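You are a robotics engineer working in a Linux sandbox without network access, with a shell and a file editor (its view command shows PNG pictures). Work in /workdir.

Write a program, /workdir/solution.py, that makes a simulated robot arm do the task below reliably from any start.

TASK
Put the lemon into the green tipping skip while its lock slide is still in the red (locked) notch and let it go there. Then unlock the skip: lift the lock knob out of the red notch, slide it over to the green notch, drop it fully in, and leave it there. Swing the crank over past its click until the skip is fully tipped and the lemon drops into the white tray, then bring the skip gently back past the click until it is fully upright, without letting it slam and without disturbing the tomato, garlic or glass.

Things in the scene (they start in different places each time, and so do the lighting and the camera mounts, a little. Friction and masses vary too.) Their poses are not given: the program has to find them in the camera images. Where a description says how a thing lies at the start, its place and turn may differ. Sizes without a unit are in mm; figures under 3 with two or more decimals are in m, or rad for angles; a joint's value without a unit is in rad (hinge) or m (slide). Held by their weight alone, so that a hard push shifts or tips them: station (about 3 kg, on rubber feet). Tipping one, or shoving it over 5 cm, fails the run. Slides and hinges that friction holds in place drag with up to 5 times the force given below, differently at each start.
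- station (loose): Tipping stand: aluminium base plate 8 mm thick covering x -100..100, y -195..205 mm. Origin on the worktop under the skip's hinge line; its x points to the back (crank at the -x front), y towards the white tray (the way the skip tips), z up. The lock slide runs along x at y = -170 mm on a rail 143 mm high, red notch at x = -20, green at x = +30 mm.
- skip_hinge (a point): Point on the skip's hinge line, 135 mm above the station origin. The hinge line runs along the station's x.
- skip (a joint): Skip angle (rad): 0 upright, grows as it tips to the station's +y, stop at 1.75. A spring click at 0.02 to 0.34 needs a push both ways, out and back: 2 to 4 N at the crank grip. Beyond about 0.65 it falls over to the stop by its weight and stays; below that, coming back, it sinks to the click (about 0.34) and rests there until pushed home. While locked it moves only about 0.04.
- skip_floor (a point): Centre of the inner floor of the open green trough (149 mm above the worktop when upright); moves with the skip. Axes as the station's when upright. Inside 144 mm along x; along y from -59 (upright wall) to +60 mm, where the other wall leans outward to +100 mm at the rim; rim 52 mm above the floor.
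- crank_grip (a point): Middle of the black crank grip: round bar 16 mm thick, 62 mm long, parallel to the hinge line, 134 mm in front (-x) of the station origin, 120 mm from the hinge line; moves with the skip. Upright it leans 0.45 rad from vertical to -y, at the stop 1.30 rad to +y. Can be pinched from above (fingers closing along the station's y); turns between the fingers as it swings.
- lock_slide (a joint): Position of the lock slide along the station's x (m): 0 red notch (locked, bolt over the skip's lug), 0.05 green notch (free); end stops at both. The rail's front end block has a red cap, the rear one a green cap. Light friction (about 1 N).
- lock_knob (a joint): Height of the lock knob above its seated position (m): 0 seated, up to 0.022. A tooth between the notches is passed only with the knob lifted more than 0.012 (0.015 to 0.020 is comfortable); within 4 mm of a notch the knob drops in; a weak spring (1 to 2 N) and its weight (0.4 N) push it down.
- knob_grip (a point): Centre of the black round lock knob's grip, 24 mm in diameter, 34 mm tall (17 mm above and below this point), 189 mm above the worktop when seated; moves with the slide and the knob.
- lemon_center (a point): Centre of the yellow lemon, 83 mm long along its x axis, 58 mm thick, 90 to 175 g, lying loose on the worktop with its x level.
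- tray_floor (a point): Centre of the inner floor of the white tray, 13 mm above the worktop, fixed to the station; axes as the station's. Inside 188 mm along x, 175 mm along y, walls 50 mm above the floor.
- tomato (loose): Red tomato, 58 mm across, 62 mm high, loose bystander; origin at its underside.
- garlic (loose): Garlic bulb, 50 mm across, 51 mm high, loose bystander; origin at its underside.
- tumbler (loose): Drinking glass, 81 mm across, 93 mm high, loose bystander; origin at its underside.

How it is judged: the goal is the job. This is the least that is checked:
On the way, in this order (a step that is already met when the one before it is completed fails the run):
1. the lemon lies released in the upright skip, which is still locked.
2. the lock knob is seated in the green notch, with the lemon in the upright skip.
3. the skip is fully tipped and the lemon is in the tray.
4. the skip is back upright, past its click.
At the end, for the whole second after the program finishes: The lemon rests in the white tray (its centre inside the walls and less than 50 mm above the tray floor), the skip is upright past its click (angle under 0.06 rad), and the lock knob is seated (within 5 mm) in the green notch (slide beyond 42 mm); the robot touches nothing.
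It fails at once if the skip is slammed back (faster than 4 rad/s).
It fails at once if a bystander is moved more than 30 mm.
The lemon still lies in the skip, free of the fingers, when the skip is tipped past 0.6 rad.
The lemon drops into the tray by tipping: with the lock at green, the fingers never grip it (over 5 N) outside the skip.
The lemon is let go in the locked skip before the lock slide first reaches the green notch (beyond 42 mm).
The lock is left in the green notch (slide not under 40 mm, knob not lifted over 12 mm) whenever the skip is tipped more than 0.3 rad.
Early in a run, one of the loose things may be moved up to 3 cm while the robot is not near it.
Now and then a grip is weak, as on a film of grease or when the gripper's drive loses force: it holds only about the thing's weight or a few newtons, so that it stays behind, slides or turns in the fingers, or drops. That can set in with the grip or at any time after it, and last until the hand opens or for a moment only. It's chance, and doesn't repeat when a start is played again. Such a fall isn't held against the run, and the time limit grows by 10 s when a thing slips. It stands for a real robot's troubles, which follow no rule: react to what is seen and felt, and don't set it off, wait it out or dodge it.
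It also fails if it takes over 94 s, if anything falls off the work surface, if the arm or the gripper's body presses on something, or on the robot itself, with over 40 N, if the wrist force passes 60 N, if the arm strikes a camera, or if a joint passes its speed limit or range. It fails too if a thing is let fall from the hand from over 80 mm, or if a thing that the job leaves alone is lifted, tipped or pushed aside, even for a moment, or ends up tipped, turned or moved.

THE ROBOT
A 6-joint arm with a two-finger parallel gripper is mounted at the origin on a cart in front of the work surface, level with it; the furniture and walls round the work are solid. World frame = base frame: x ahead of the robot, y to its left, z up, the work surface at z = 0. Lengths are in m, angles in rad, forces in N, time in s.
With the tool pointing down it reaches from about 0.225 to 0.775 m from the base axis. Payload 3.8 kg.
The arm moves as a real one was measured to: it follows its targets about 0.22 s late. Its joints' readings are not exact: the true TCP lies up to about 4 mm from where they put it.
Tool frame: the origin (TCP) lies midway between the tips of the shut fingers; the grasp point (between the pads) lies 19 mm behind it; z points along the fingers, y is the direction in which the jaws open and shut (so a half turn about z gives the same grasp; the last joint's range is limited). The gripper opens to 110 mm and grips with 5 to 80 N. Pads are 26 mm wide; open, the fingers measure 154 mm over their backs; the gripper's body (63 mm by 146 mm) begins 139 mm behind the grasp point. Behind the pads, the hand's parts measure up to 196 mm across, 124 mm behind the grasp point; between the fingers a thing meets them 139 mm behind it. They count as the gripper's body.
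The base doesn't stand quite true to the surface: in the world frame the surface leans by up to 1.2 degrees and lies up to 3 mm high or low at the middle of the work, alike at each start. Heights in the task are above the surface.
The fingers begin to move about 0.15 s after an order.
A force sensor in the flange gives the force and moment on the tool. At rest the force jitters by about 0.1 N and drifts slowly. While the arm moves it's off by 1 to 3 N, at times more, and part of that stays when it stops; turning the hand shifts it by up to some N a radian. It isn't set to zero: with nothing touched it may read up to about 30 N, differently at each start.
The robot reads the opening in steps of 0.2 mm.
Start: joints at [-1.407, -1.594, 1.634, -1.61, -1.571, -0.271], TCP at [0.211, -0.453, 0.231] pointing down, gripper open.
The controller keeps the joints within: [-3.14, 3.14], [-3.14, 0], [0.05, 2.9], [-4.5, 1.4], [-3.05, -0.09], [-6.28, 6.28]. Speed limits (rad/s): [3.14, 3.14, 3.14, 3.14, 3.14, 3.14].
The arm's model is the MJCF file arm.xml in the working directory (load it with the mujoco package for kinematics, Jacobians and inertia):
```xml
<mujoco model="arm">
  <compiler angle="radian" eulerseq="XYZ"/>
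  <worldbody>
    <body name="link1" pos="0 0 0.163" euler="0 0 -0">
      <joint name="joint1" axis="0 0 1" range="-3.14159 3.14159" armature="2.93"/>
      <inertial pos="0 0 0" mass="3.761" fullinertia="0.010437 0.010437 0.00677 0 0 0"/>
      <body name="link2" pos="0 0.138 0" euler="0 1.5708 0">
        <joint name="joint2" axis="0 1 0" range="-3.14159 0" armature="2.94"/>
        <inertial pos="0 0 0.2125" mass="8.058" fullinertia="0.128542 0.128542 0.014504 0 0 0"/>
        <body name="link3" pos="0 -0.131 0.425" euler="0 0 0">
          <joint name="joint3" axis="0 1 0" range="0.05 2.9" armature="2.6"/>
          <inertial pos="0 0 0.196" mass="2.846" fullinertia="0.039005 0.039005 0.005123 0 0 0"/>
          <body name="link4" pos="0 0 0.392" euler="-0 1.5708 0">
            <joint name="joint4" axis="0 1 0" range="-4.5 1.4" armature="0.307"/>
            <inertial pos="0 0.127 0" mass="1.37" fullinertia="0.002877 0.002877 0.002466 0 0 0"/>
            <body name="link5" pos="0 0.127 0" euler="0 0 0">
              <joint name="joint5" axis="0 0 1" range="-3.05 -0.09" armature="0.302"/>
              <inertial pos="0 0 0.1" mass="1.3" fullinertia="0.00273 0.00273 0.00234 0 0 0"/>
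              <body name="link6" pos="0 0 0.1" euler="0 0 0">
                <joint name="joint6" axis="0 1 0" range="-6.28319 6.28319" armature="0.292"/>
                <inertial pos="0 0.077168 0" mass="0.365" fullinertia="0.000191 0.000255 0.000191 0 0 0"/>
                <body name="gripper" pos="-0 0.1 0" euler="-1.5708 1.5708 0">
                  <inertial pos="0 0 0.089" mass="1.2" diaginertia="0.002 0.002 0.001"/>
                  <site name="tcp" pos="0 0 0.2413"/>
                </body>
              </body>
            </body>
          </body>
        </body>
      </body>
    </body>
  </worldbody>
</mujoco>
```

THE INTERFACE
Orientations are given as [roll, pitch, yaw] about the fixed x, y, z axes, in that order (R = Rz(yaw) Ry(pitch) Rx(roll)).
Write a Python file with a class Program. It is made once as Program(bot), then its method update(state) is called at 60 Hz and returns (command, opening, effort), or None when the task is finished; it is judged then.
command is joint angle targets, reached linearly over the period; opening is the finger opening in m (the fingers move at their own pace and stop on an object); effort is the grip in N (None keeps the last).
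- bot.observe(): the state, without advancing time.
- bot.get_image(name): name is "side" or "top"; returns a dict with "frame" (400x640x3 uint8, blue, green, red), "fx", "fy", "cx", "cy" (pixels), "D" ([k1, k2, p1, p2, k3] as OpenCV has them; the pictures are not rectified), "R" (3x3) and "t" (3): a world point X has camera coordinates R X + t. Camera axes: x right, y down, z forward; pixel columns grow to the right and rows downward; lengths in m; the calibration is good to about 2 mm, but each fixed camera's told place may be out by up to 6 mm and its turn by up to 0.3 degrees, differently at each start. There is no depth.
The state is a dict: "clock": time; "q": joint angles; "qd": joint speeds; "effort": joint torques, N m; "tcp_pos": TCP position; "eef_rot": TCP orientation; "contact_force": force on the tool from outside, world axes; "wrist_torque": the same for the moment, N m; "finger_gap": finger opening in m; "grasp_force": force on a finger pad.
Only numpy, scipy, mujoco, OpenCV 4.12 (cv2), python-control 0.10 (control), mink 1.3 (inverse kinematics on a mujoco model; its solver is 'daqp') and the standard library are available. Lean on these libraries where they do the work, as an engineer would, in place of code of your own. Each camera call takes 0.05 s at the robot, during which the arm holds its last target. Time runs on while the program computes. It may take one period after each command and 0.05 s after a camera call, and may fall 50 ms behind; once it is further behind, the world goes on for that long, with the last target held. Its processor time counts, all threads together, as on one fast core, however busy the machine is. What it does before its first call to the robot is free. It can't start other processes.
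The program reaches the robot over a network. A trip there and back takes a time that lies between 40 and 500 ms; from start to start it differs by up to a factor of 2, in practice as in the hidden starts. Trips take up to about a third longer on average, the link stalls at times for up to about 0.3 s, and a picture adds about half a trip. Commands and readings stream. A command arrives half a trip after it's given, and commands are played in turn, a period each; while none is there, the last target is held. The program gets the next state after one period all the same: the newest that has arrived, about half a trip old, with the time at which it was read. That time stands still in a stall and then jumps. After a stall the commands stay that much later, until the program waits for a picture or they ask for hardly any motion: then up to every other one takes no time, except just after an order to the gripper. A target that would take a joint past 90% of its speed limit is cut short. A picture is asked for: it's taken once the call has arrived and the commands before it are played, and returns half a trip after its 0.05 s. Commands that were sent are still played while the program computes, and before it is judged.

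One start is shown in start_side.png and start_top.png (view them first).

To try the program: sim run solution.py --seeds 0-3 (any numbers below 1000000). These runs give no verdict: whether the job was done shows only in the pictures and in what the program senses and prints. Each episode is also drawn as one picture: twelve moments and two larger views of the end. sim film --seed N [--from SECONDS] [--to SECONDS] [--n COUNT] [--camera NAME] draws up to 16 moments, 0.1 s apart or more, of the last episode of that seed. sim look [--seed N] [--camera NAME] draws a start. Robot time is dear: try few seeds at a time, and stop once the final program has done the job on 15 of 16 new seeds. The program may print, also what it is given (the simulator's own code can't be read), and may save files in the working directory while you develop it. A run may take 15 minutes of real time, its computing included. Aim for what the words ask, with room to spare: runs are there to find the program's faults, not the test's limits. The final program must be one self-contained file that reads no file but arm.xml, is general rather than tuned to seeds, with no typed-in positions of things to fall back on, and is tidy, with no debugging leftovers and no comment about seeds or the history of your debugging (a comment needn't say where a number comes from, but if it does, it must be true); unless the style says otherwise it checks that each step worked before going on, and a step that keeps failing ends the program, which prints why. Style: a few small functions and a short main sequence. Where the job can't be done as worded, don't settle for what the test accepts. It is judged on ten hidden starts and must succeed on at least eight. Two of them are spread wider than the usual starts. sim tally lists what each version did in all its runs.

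View /workdir/start_side.png

View /workdir/start_top.png

```bash
cd /workdir; ls -la; sim --help; sim run --help; sim look --help; sim film --help; nproc; python -V
```

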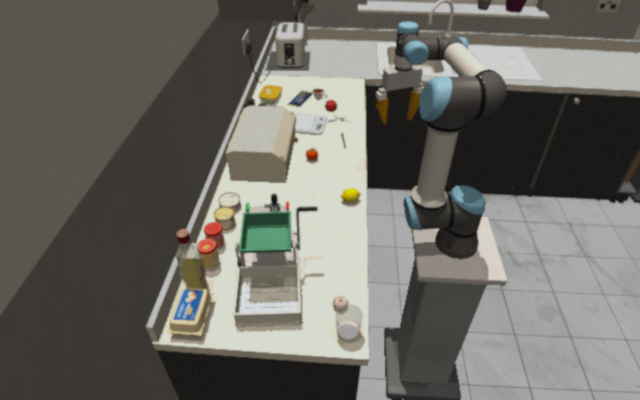

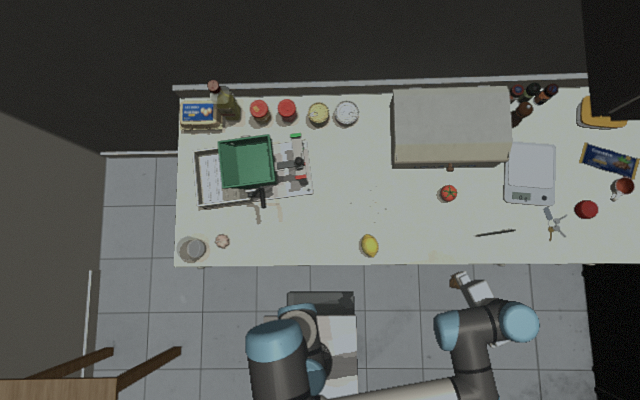

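```text
total 716
drwxr-xr-x  3 agent agent   4096 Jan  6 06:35 .
drwxr-xr-x 23 root  root    4096 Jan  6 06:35 ..
-rw-r--r--  1 agent agent   1907 Jan  1  1970 arm.xml
drwxr-xr-x  2 agent agent   4096 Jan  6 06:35 pics
-rw-r--r--  1 agent agent 346237 Jan  1  1970 start_side.png
-rw-r--r--  1 agent agent 368487 Jan  1  1970 start_top.png
usage: sim [-h] {run,look,film,tally} ...

positional arguments:
  {run,look,film,tally}

options:
  -h, --help            show this help message and exit
usage: sim run [-h] [--seeds SEEDS] [--film] program

positional arguments:
  program

options:
  -h, --help     show this help message and exit
  --seeds SEEDS
  --film
usage: sim look [-h] [--seed SEED] [--camera CAMERA]

options:
  -h, --help       show this help message and exit
  --seed SEED
  --camera CAMERA
usage: sim film [-h] [--seed SEED] [--from START] [--to STOP] [--n N]
                [--camera CAMERA]

options:
  -h, --help       show this help message and exit
  --seed SEED
  --from START
  --to STOP
  --n N
  --camera CAMERA
4
Python 3.13.15
```

```bash
cd /workdir; mkdir -p dev; cat > dev/cap.py <<'E'
import numpy as np, pickle, time, os
class Program:
    def __init__(s,bot):
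        s.bot=bot
        d={'st':bot.observe()}
        for n in('side','top'):
            d[n]=[bot.get_image(n) for _ in range(2)]
        k=len([f for f in os.listdir('/workdir/dev') if f.startswith('cap_')])
        pickle.dump(d,open(f'/workdir/dev/cap_{k}.pkl','wb'))
        print(k,d['st'])
        for n in('side','top'):
            print({a:b for a,b in d[n][0].items() if a!='frame'})
    def update(s,st): return None
E
sim run dev/cap.py --seeds 0-1; sim look --seed 2; ls pics dev; sim tally
```

```text
seed 0: ran (1.8 s)
  peaks (forces smoothed over 0.04 s; joint_speed as a share of its limit): {'wrist_N': 0.03, 'joint_speed': 0.0}
  printed:
    0 {'clock': 0.0, 'q': array([-1.407312, -1.594308,  1.633824, -1.610292, -1.5708  , -0.271344]), 'qd': array([ 6.29823254e-04, -3.69761161e-04, -8.25916738e-04, -1.10791838e-03,
           -1.19034512e-03,  6.98306538e-05]), 'effort': array([-5.32272194e-01, -2.30694989e+01, -2.45915313e+01, -2.84182860e+00,
           -2.84611044e-02,  2.93037264e-03]), 'tcp_pos': array([ 0.21061137, -0.45346342,  0.23109426]), 'eef_rot': array([ 3.14159074e+00, -2.05675851e-05,  2.00562465e+00]), 'contact_force': array([  6.07452181,  11.15014623, -18.64299875]), 'wrist_torque': array([ 0.40255302, -0.38415524, -0.09788324]), 'grasp_force': 0.0, 'finger_gap': 0.110565}
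    {'fx': 446.77025582805214, 'fy': 446.77025582805214, 'cx': 313.0306486951692, 'cy': 198.71993567772654, 'D': array([-0.056317,  0.      ,  0.      ,  0.      ,  0.      ]), 'R': array([[-0.9956642 , -0.0899687 , -0.02363138],
           [-0.04016118,  0.64491785, -0.76319594],
           [ 0.08390404, -0.75893781, -0.64573486]]), 't': array([0.50135764, 0.18763337, 1.59650009])}
    {'fx': 423.8713069264748, 'fy': 423.8713069264748, 'cx': 322.1607732277615, 'cy': 198.5397726721383, 'D': array([0.03445255, 0.        , 0.        , 0.        , 0.        ]), 'R': array([[ 0.00330775, -0.99796552, -0.06367013],
           [-0.99078496,  0.00535065, -0.13533861],
           [ 0.13540394,  0.06353107, -0.98875152]]), 't': array([-0.03363644,  0.54413885,  1.41880992])}
seed 1: ran (1.8 s)
  peaks (forces smoothed over 0.04 s; joint_speed as a share of its limit): {'wrist_N': 0.03, 'joint_speed': 0.0}
  printed:
    1 {'clock': 0.0, 'q': array([-1.4073  , -1.594296,  1.6338  , -1.610316, -1.570788, -0.271296]), 'qd': array([-0.00012392,  0.00016158, -0.00066516, -0.00069964,  0.00090709,
            0.00102088]), 'effort': array([-5.30691892e-01, -2.30790550e+01, -2.45879245e+01, -2.84074636e+00,
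           -2.04082369e-02,  6.80168045e-03]), 'tcp_pos': array([ 0.21062371, -0.45347756,  0.23110268]), 'eef_rot': array([3.14158883e+00, 1.73313649e-05, 2.00558865e+00]), 'contact_force': array([  1.51537364, -11.00413798,  -4.81745044]), 'wrist_torque': array([-0.12868813, -0.01316827,  0.0002338 ]), 'grasp_force': 0.0, 'finger_gap': 0.110565}
    {'fx': 446.77025582805214, 'fy': 446.77025582805214, 'cx': 313.0306486951692, 'cy': 198.71993567772654, 'D': array([-0.056317,  0.      ,  0.      ,  0.      ,  0.      ]), 'R': array([[-0.99691592, -0.07603355, -0.01943078],
           [-0.03510759,  0.65353488, -0.75608175],
           [ 0.07018627, -0.75306777, -0.65418868]]), 't': array([0.49906694, 0.18284078, 1.6226366 ])}
    {'fx': 423.8713069264748, 'fy': 423.8713069264748, 'cx': 322.1607732277615, 'cy': 198.5397726721383, 'D': array([0.03445255, 0.        , 0.        , 0.        , 0.        ]), 'R': array([[-0.01862541, -0.99795401, -0.0611628 ],
           [-0.9936366 ,  0.02527193, -0.10976174],
           [ 0.11108287,  0.05872924, -0.99207433]]), 't': array([-0.04060994,  0.50953534,  1.42758776])}
2 run
picture: /workdir/pics/look_1.png
dev:
cap.py
cap_0.pkl
cap_1.pkl

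pics:
look_1.png
version 1, dev/cap.py: 2 runs, on seeds 0-1; peak wrist force 0 N, highest fall 0 mm, largest shift of a thing to be left alone 0 mm
The program as it stands hasn't run.
```

View /workdir/pics/look_1.png

```bash
cd /workdir; cat > dev/v.py <<'E'
import pickle,cv2,numpy as np
rows=[]
for k in (0,1):
    d=pickle.load(open(f'dev/cap_{k}.pkl','rb'))
    for n in ('side','top'):
        i=d[n][0]; print(n,-i['R'].T@i['t'], np.std(d[n][0]['frame'].astype(float)-d[n][1]['frame']))
    a=d['side'][0]['frame'][150:350,190:390]; b=d['top'][0]['frame'][90:290,160:400]
    rows.append(cv2.resize(np.hstack([a,b]),None,fx=4,fy=4,interpolation=cv2.INTER_CUBIC))
cv2.imwrite('dev/v.png',np.vstack(rows))
E
python dev/v.py; python -c "
import cv2;print(cv2.imread('/workdir/pics/look_1.png').shape)"
```

View /workdir/dev/v.png

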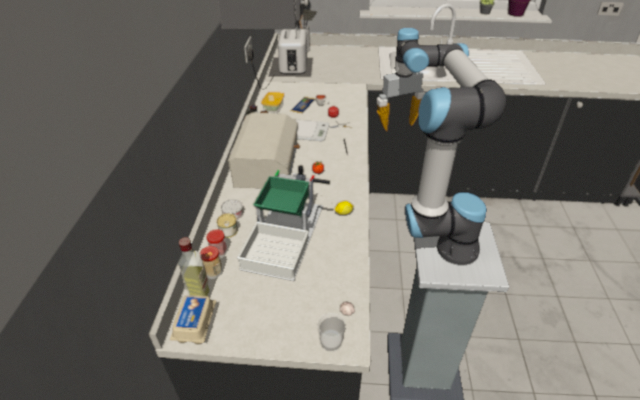

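```text
side [0.37276662 1.13574267 1.18596456] 1.6228910338067697
top [ 0.34712339 -0.12661801  1.47435183] 2.1339860405596944
side [0.39006005 1.14040833 1.20945033] 1.6050982100273303
top [ 0.34695604 -0.13724494  1.46971683] 2.4287741411268566
(400, 640, 3)
```

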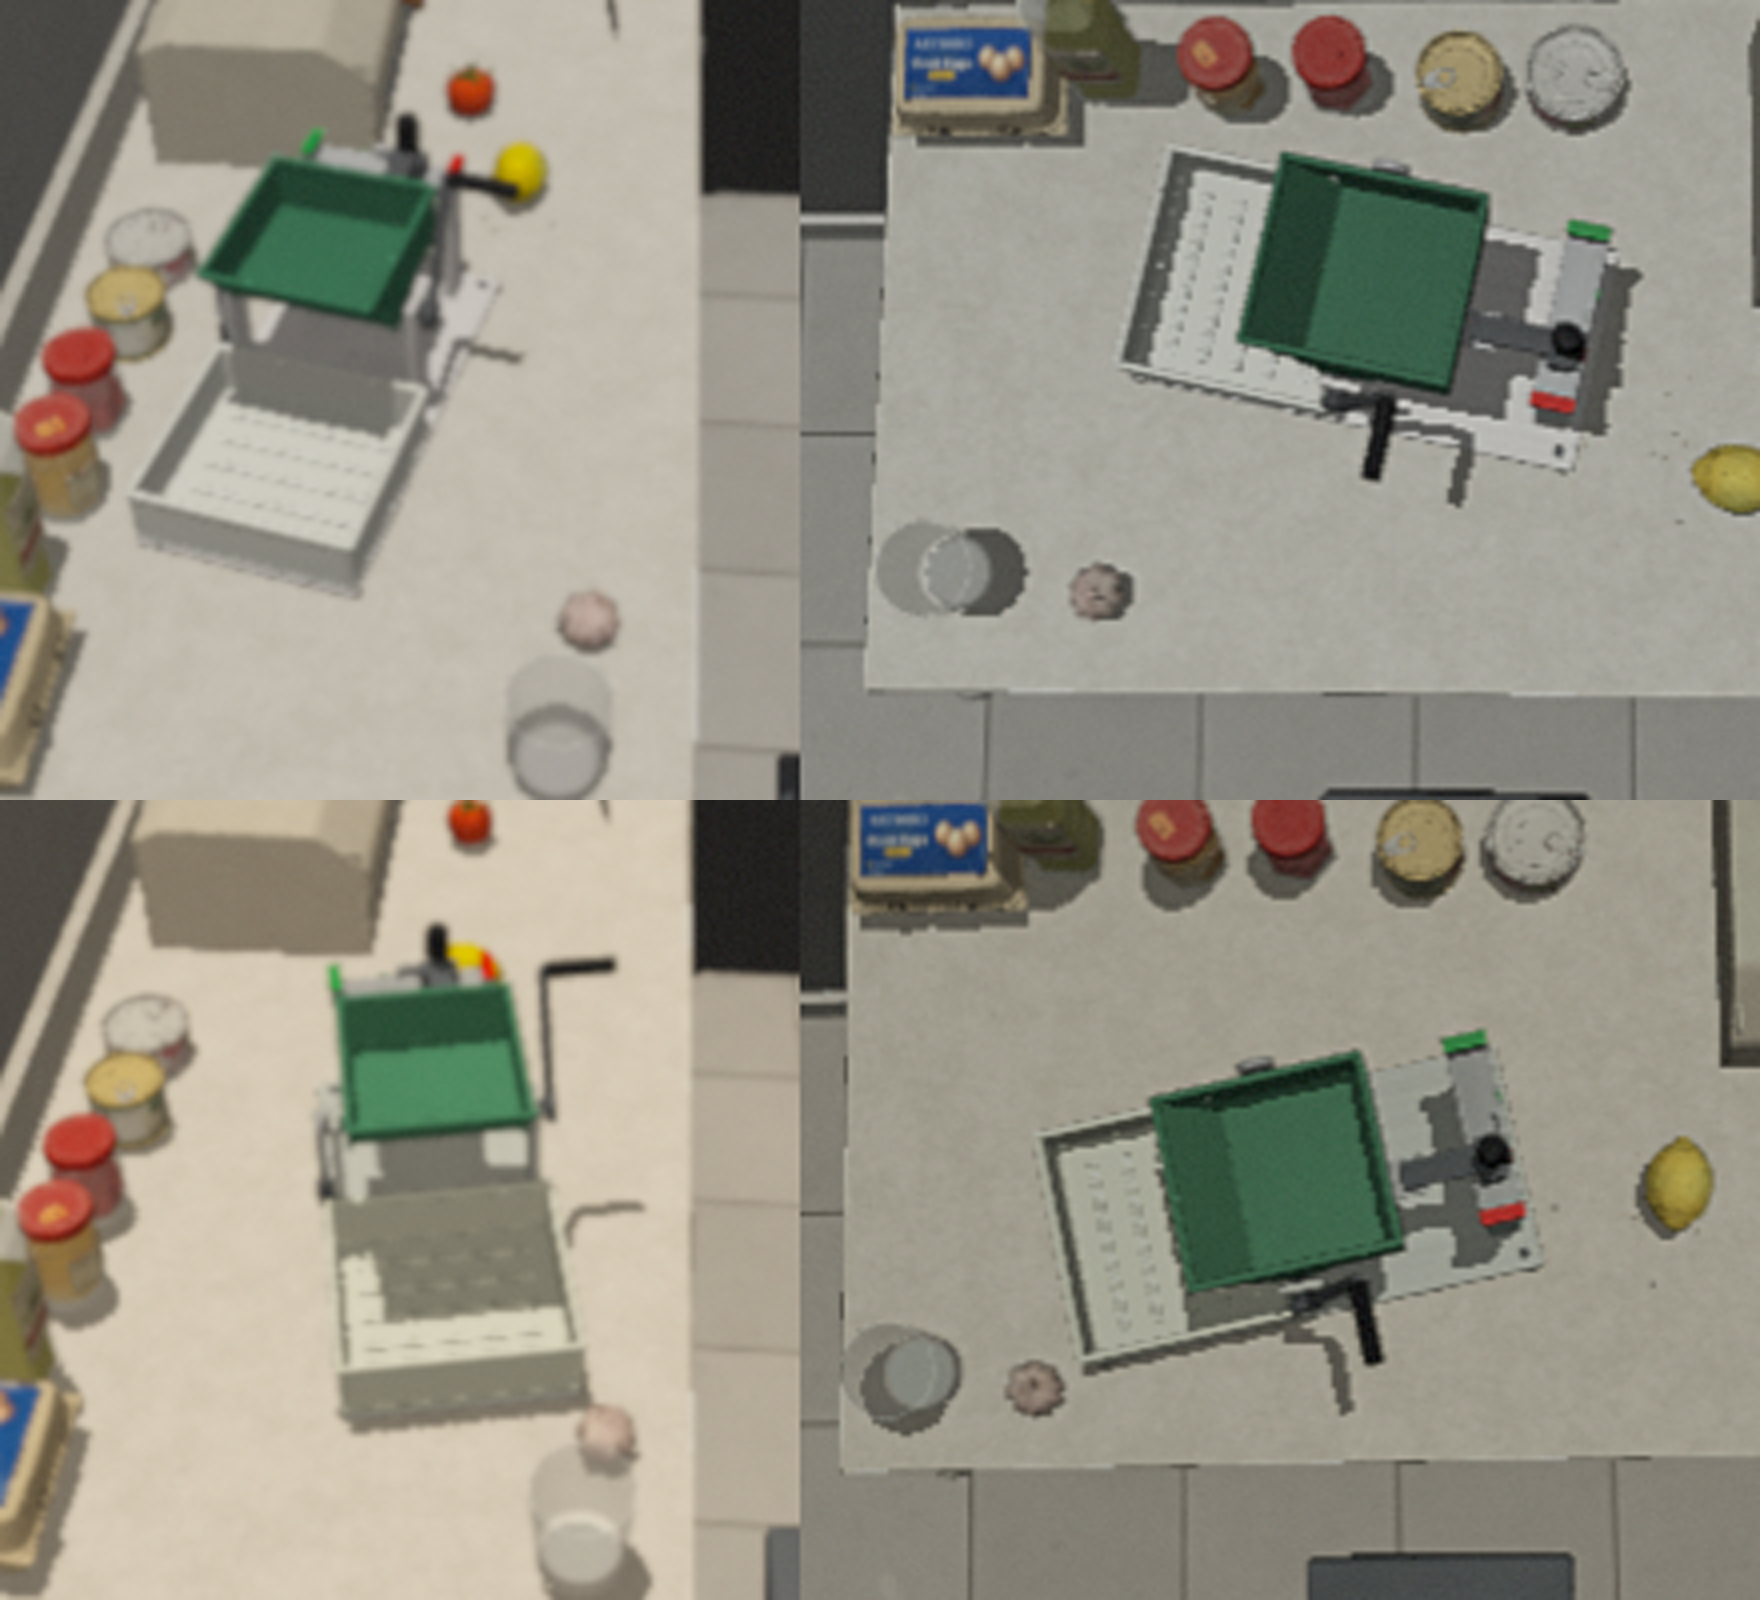

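```bash
cd /workdir; for s in $(seq 2 25); do p=$(sim look --seed $s --camera top | awk '/picture/{print $2}'); cp $p dev/top_$s.png; done; python - <<'E'
import cv2,numpy as np
im=[cv2.imread(f'dev/top_{s}.png')[70:290,160:500] for s in range(2,26)]
cv2.imwrite('dev/v.png',cv2.resize(np.vstack([np.hstack(im[i:i+4]) for i in range(0,24,4)]),None,fx=1.4,fy=1.4,interpolation=cv2.INTER_CUBIC))
E
```

View /workdir/dev/v.png

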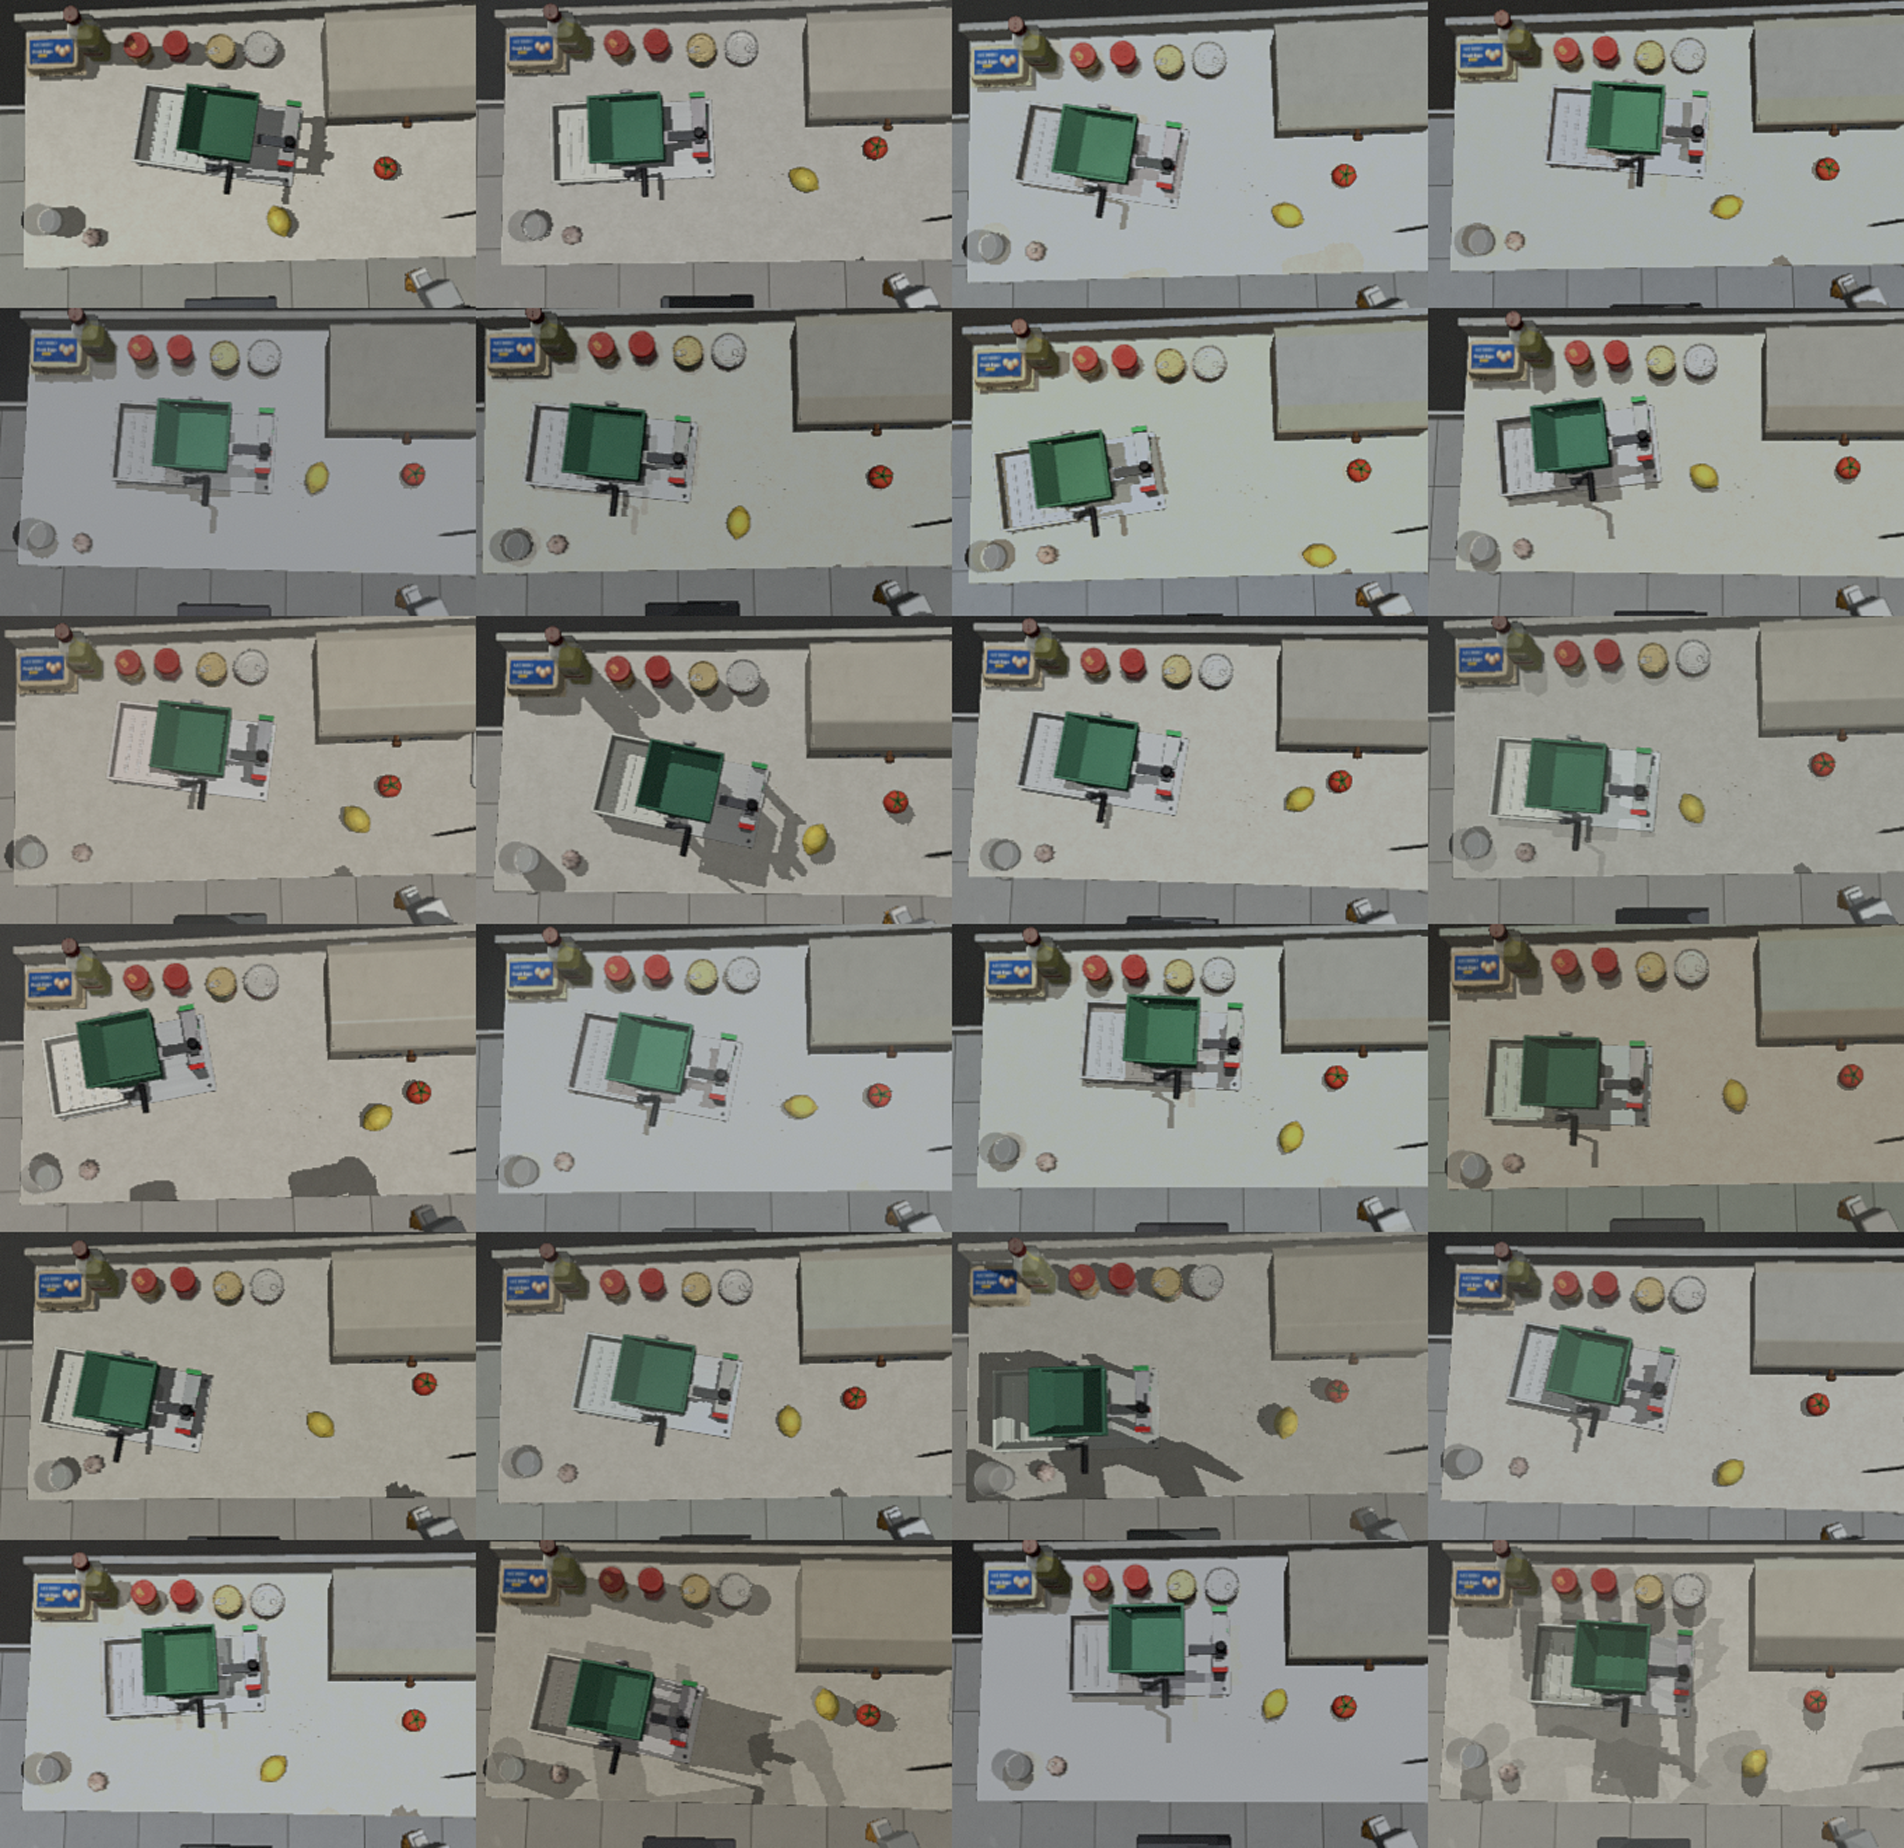

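```bash
cd /workdir; for s in 2 6 11 17 20 23 25 16; do sim run dev/cap.py --seeds $s | head -1; done; python - <<'E'
import pickle,cv2,numpy as np
im=[]
for k in range(2,10):
    d=pickle.load(open(f'dev/cap_{k}.pkl','rb'))
    im.append(d['side'][0]['frame'][130:340,190:390])
cv2.imwrite('dev/v.png',cv2.resize(np.vstack([np.hstack(im[i:i+4]) for i in range(0,8,4)]),None,fx=2.4,fy=2.4,interpolation=cv2.INTER_CUBIC))
E
```

View /workdir/dev/v.png

```text
seed 2: ran (1.77 s)
seed 6: ran (1.92 s)
seed 11: ran (1.96 s)
seed 17: ran (1.96 s)
seed 20: ran (1.82 s)
seed 23: ran (1.91 s)
seed 25: ran (1.87 s)
seed 16: ran (1.82 s)
```

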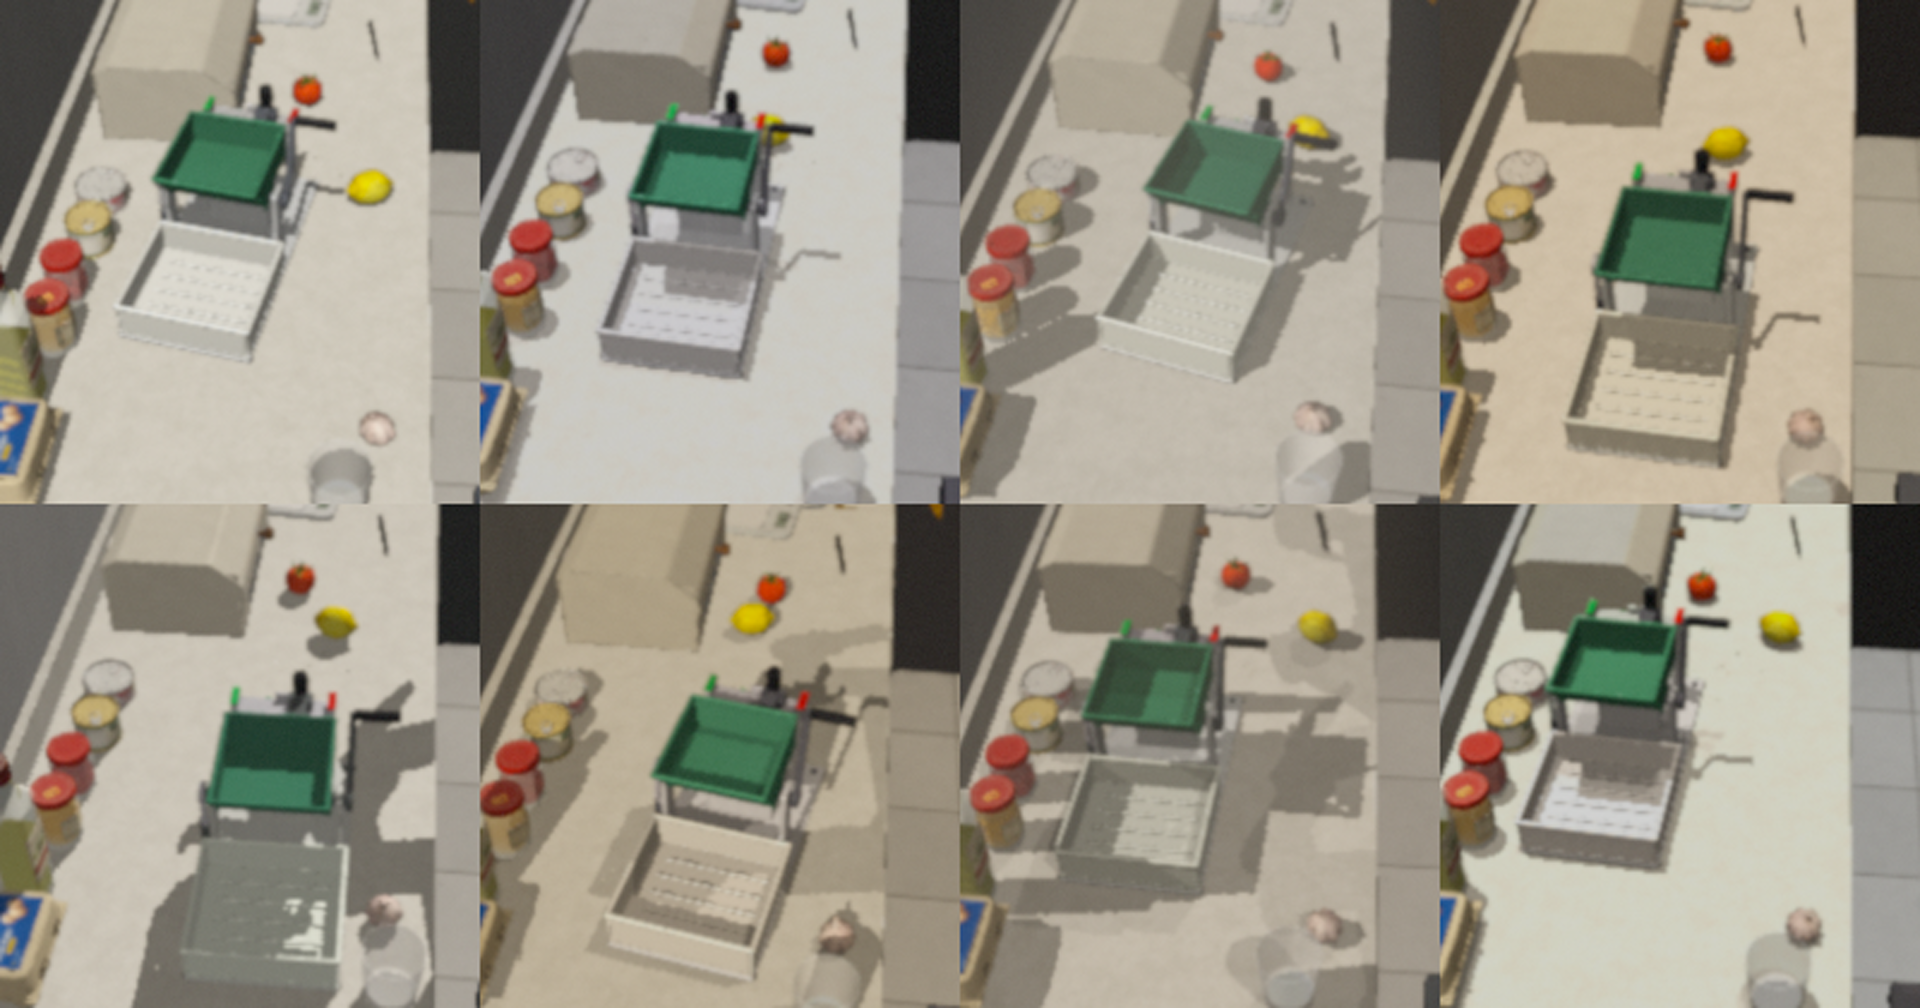

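```bash
cd /workdir; cat > dev/p.py <<'E'
import pickle,cv2,numpy as np,time
from scipy.optimize import least_squares
from scipy.spatial.transform import Rotation as Rot
class View:
    def __init__(s,i):
        s.bgr=i['frame']; s.R=i['R']; s.t=i['t']; s.D=i['D']
        s.K=np.array([[i['fx'],0,i['cx']],[0,i['fy'],i['cy']],[0,0,1]]); s.eye=-s.R.T@s.t
        s.hsv=cv2.cvtColor(s.bgr,cv2.COLOR_BGR2HSV)
    def project(s,X):
        return cv2.projectPoints(np.asarray(X,float).reshape(-1,3),cv2.Rodrigues(s.R)[0],s.t,s.K,s.D)[0][:,0]
    def lift(s,px,z):
        n=cv2.undistortPoints(np.asarray(px,float).reshape(-1,1,2),s.K,s.D)[:,0]
        r=np.c_[n,np.ones(len(n))]@s.R
        return s.eye+r*((z-s.eye[2])/r[:,2:])
def W(p,L): return Rot.from_euler('z',p[2]).apply(L)+[p[0],p[1],0]
if __name__=='__main__':
  rows=[]
  for k in range(10):
    d=pickle.load(open(f'dev/cap_{k}.pkl','rb'))
    row=[]
    for n in('top','side'):
        v=View(d[n][0])
        for name,lo,hi in (('g',(55,70,20),(90,255,255)),('y',(20,120,70),(35,255,255)),('r',(0,120,70),(10,255,255))):
            m=cv2.inRange(v.hsv,lo,hi)
            N,lab,st,c=cv2.connectedComponentsWithStats(m)
            out=[]
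            for j in range(1,N):
                if st[j,4]>=10:
                    z={'g':.2,'y':.029,'r':.035}[name]
                    p=v.lift(c[j],z)[0]
                    if -.55<p[1]<.5 and .15<p[0]<.9: out.append((int(st[j,4]),p[:2].round(3).tolist(),np.median(v.hsv[lab==j],0).astype(int).tolist()))
            if k in(0,3,4,6,7,8): print(k,n,name,out)
E
python dev/p.py
```

```text
0 top g [(2686, [0.649, 0.022], [73, 105, 93]), (39, [0.681, -0.151], [67, 146, 130])]
0 top y [(271, [0.507, -0.279], [26, 149, 150])]
0 top r [(229, [0.888, 0.177], [3, 140, 136]), (251, [0.888, 0.075], [2, 157, 135]), (117, [0.566, -0.414], [5, 185, 136]), (22, [0.581, -0.439], [4, 184, 138]), (39, [0.573, -0.122], [1, 185, 166])]
0 side g [(25, [0.67, -0.089], [64, 119, 139]), (1649, [0.635, 0.041], [73, 123, 93])]
0 side y [(134, [0.499, -0.267], [26, 252, 182]), (11, [0.864, 0.18], [20, 127, 138])]
0 side r [(83, [0.562, -0.382], [7, 225, 161]), (10, [0.566, -0.264], [2, 176, 182]), (209, [0.879, 0.033], [3, 177, 168]), (213, [0.879, 0.115], [3, 158, 171])]
3 top g [(2280, [0.615, 0.014], [76, 86, 113]), (40, [0.677, -0.151], [68, 121, 146])]
3 top y [(115, [0.552, -0.282], [25, 125, 144])]
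3 top r [(174, [0.885, 0.176], [2, 129, 140]), (235, [0.885, 0.076], [1, 140, 140]), (62, [0.574, -0.502], [3, 143, 140]), (29, [0.566, -0.141], [1, 142, 149]), (25, [0.553, -0.526], [3, 146, 141]), (25, [0.548, -0.507], [3, 142, 144])]
3 side g [(1617, [0.617, 0.021], [76, 125, 109])]
3 side y [(25, [0.547, -0.299], [28, 184, 179]), (30, [0.53, -0.256], [26, 208, 122])]
3 side r [(76, [0.56, -0.483], [7, 229, 164]), (15, [0.567, -0.285], [5, 201, 198]), (211, [0.886, 0.023], [2, 176, 179]), (204, [0.887, 0.104], [3, 154, 181])]
4 top g [(2688, [0.556, -0.005], [76, 108, 82]), (41, [0.589, -0.176], [68, 149, 131])]
4 top y [(10, [0.861, 0.426], [22, 133, 145]), (272, [0.444, -0.313], [25, 150, 156])]
4 top r [(213, [0.876, 0.176], [2, 140, 137]), (243, [0.875, 0.075], [2, 158, 133]), (160, [0.533, -0.502], [4, 187, 135]), (41, [0.473, -0.15], [1, 191, 150])]
4 side g [(13, [0.607, -0.126], [61, 97, 152]), (744, [0.553, 0.01], [69, 74, 119])]
4 side y [(90, [0.46, -0.327], [25, 200, 202])]
4 side r [(76, [0.554, -0.485], [6, 166, 185]), (11, [0.491, -0.308], [6, 161, 178]), (188, [0.899, 0.02], [3, 155, 167]), (203, [0.899, 0.104], [4, 144, 170])]
6 top g [(2755, [0.538, 0.17], [75, 106, 83]), (37, [0.608, 0.006], [68, 149, 124])]
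6 top y [(10, [0.866, 0.421], [23, 133, 125]), (159, [0.494, -0.339], [25, 127, 156])]
6 top r [(250, [0.88, 0.171], [3, 142, 122]), (268, [0.881, 0.071], [2, 158, 120]), (12, [0.578, -0.477], [5, 131, 148]), (36, [0.556, -0.466], [5, 130, 145]), (44, [0.487, 0.021], [1, 191, 141])]
6 side g [(19, [0.616, 0.048], [67, 133, 170]), (1874, [0.547, 0.173], [75, 118, 70])]
6 side y [(160, [0.505, -0.333], [26, 198, 126])]
6 side r [(80, [0.578, -0.439], [6, 209, 122]), (18, [0.496, -0.124], [2, 152, 198]), (417, [0.892, 0.058], [3, 163, 176])]
7 top g [(2652, [0.547, 0.127], [72, 103, 62]), (38, [0.586, -0.047], [66, 151, 112])]
7 top y [(10, [0.874, 0.424], [22, 141, 127]), (270, [0.57, -0.378], [24, 155, 145])]
7 top r [(218, [0.888, 0.173], [3, 153, 82]), (242, [0.887, 0.072], [2, 165, 122]), (125, [0.541, -0.471], [4, 190, 135]), (16, [0.562, -0.49], [4, 192, 133]), (14, [0.545, -0.501], [5, 189, 108]), (40, [0.468, -0.01], [1, 197, 137])]
7 side g [(16, [0.584, 0.008], [60, 126, 135]), (1875, [0.541, 0.134], [69, 113, 114])]
7 side y [(187, [0.571, -0.372], [26, 255, 194]), (165, [0.867, -0.073], [21, 129, 177]), (16, [0.854, 0.266], [25, 125, 87])]
7 side r [(94, [0.545, -0.447], [8, 244, 181]), (36, [0.463, -0.157], [3, 178, 154]), (220, [0.884, 0.023], [4, 191, 163]), (17, [0.84, 0.071], [7, 128, 101]), (209, [0.885, 0.105], [5, 178, 113])]
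8 top g [(1776, [0.63, 0.031], [70, 80, 90]), (37, [0.696, -0.134], [65, 124, 130])]
8 top y [(164, [0.421, -0.315], [25, 128, 162])]
8 top r [(217, [0.876, 0.174], [3, 135, 143]), (245, [0.875, 0.075], [2, 147, 141]), (35, [0.59, -0.127], [2, 153, 125]), (119, [0.572, -0.453], [5, 149, 148])]
8 side g [(19, [0.696, -0.083], [61, 122, 136]), (13, [0.682, -0.047], [64, 73, 91]), (893, [0.629, 0.063], [66, 87, 102])]
8 side y [(154, [0.418, -0.3], [25, 177, 163])]
8 side r [(84, [0.571, -0.433], [7, 173, 152]), (14, [0.592, -0.263], [3, 158, 161]), (204, [0.882, 0.026], [3, 172, 166]), (222, [0.882, 0.11], [4, 156, 168])]
```

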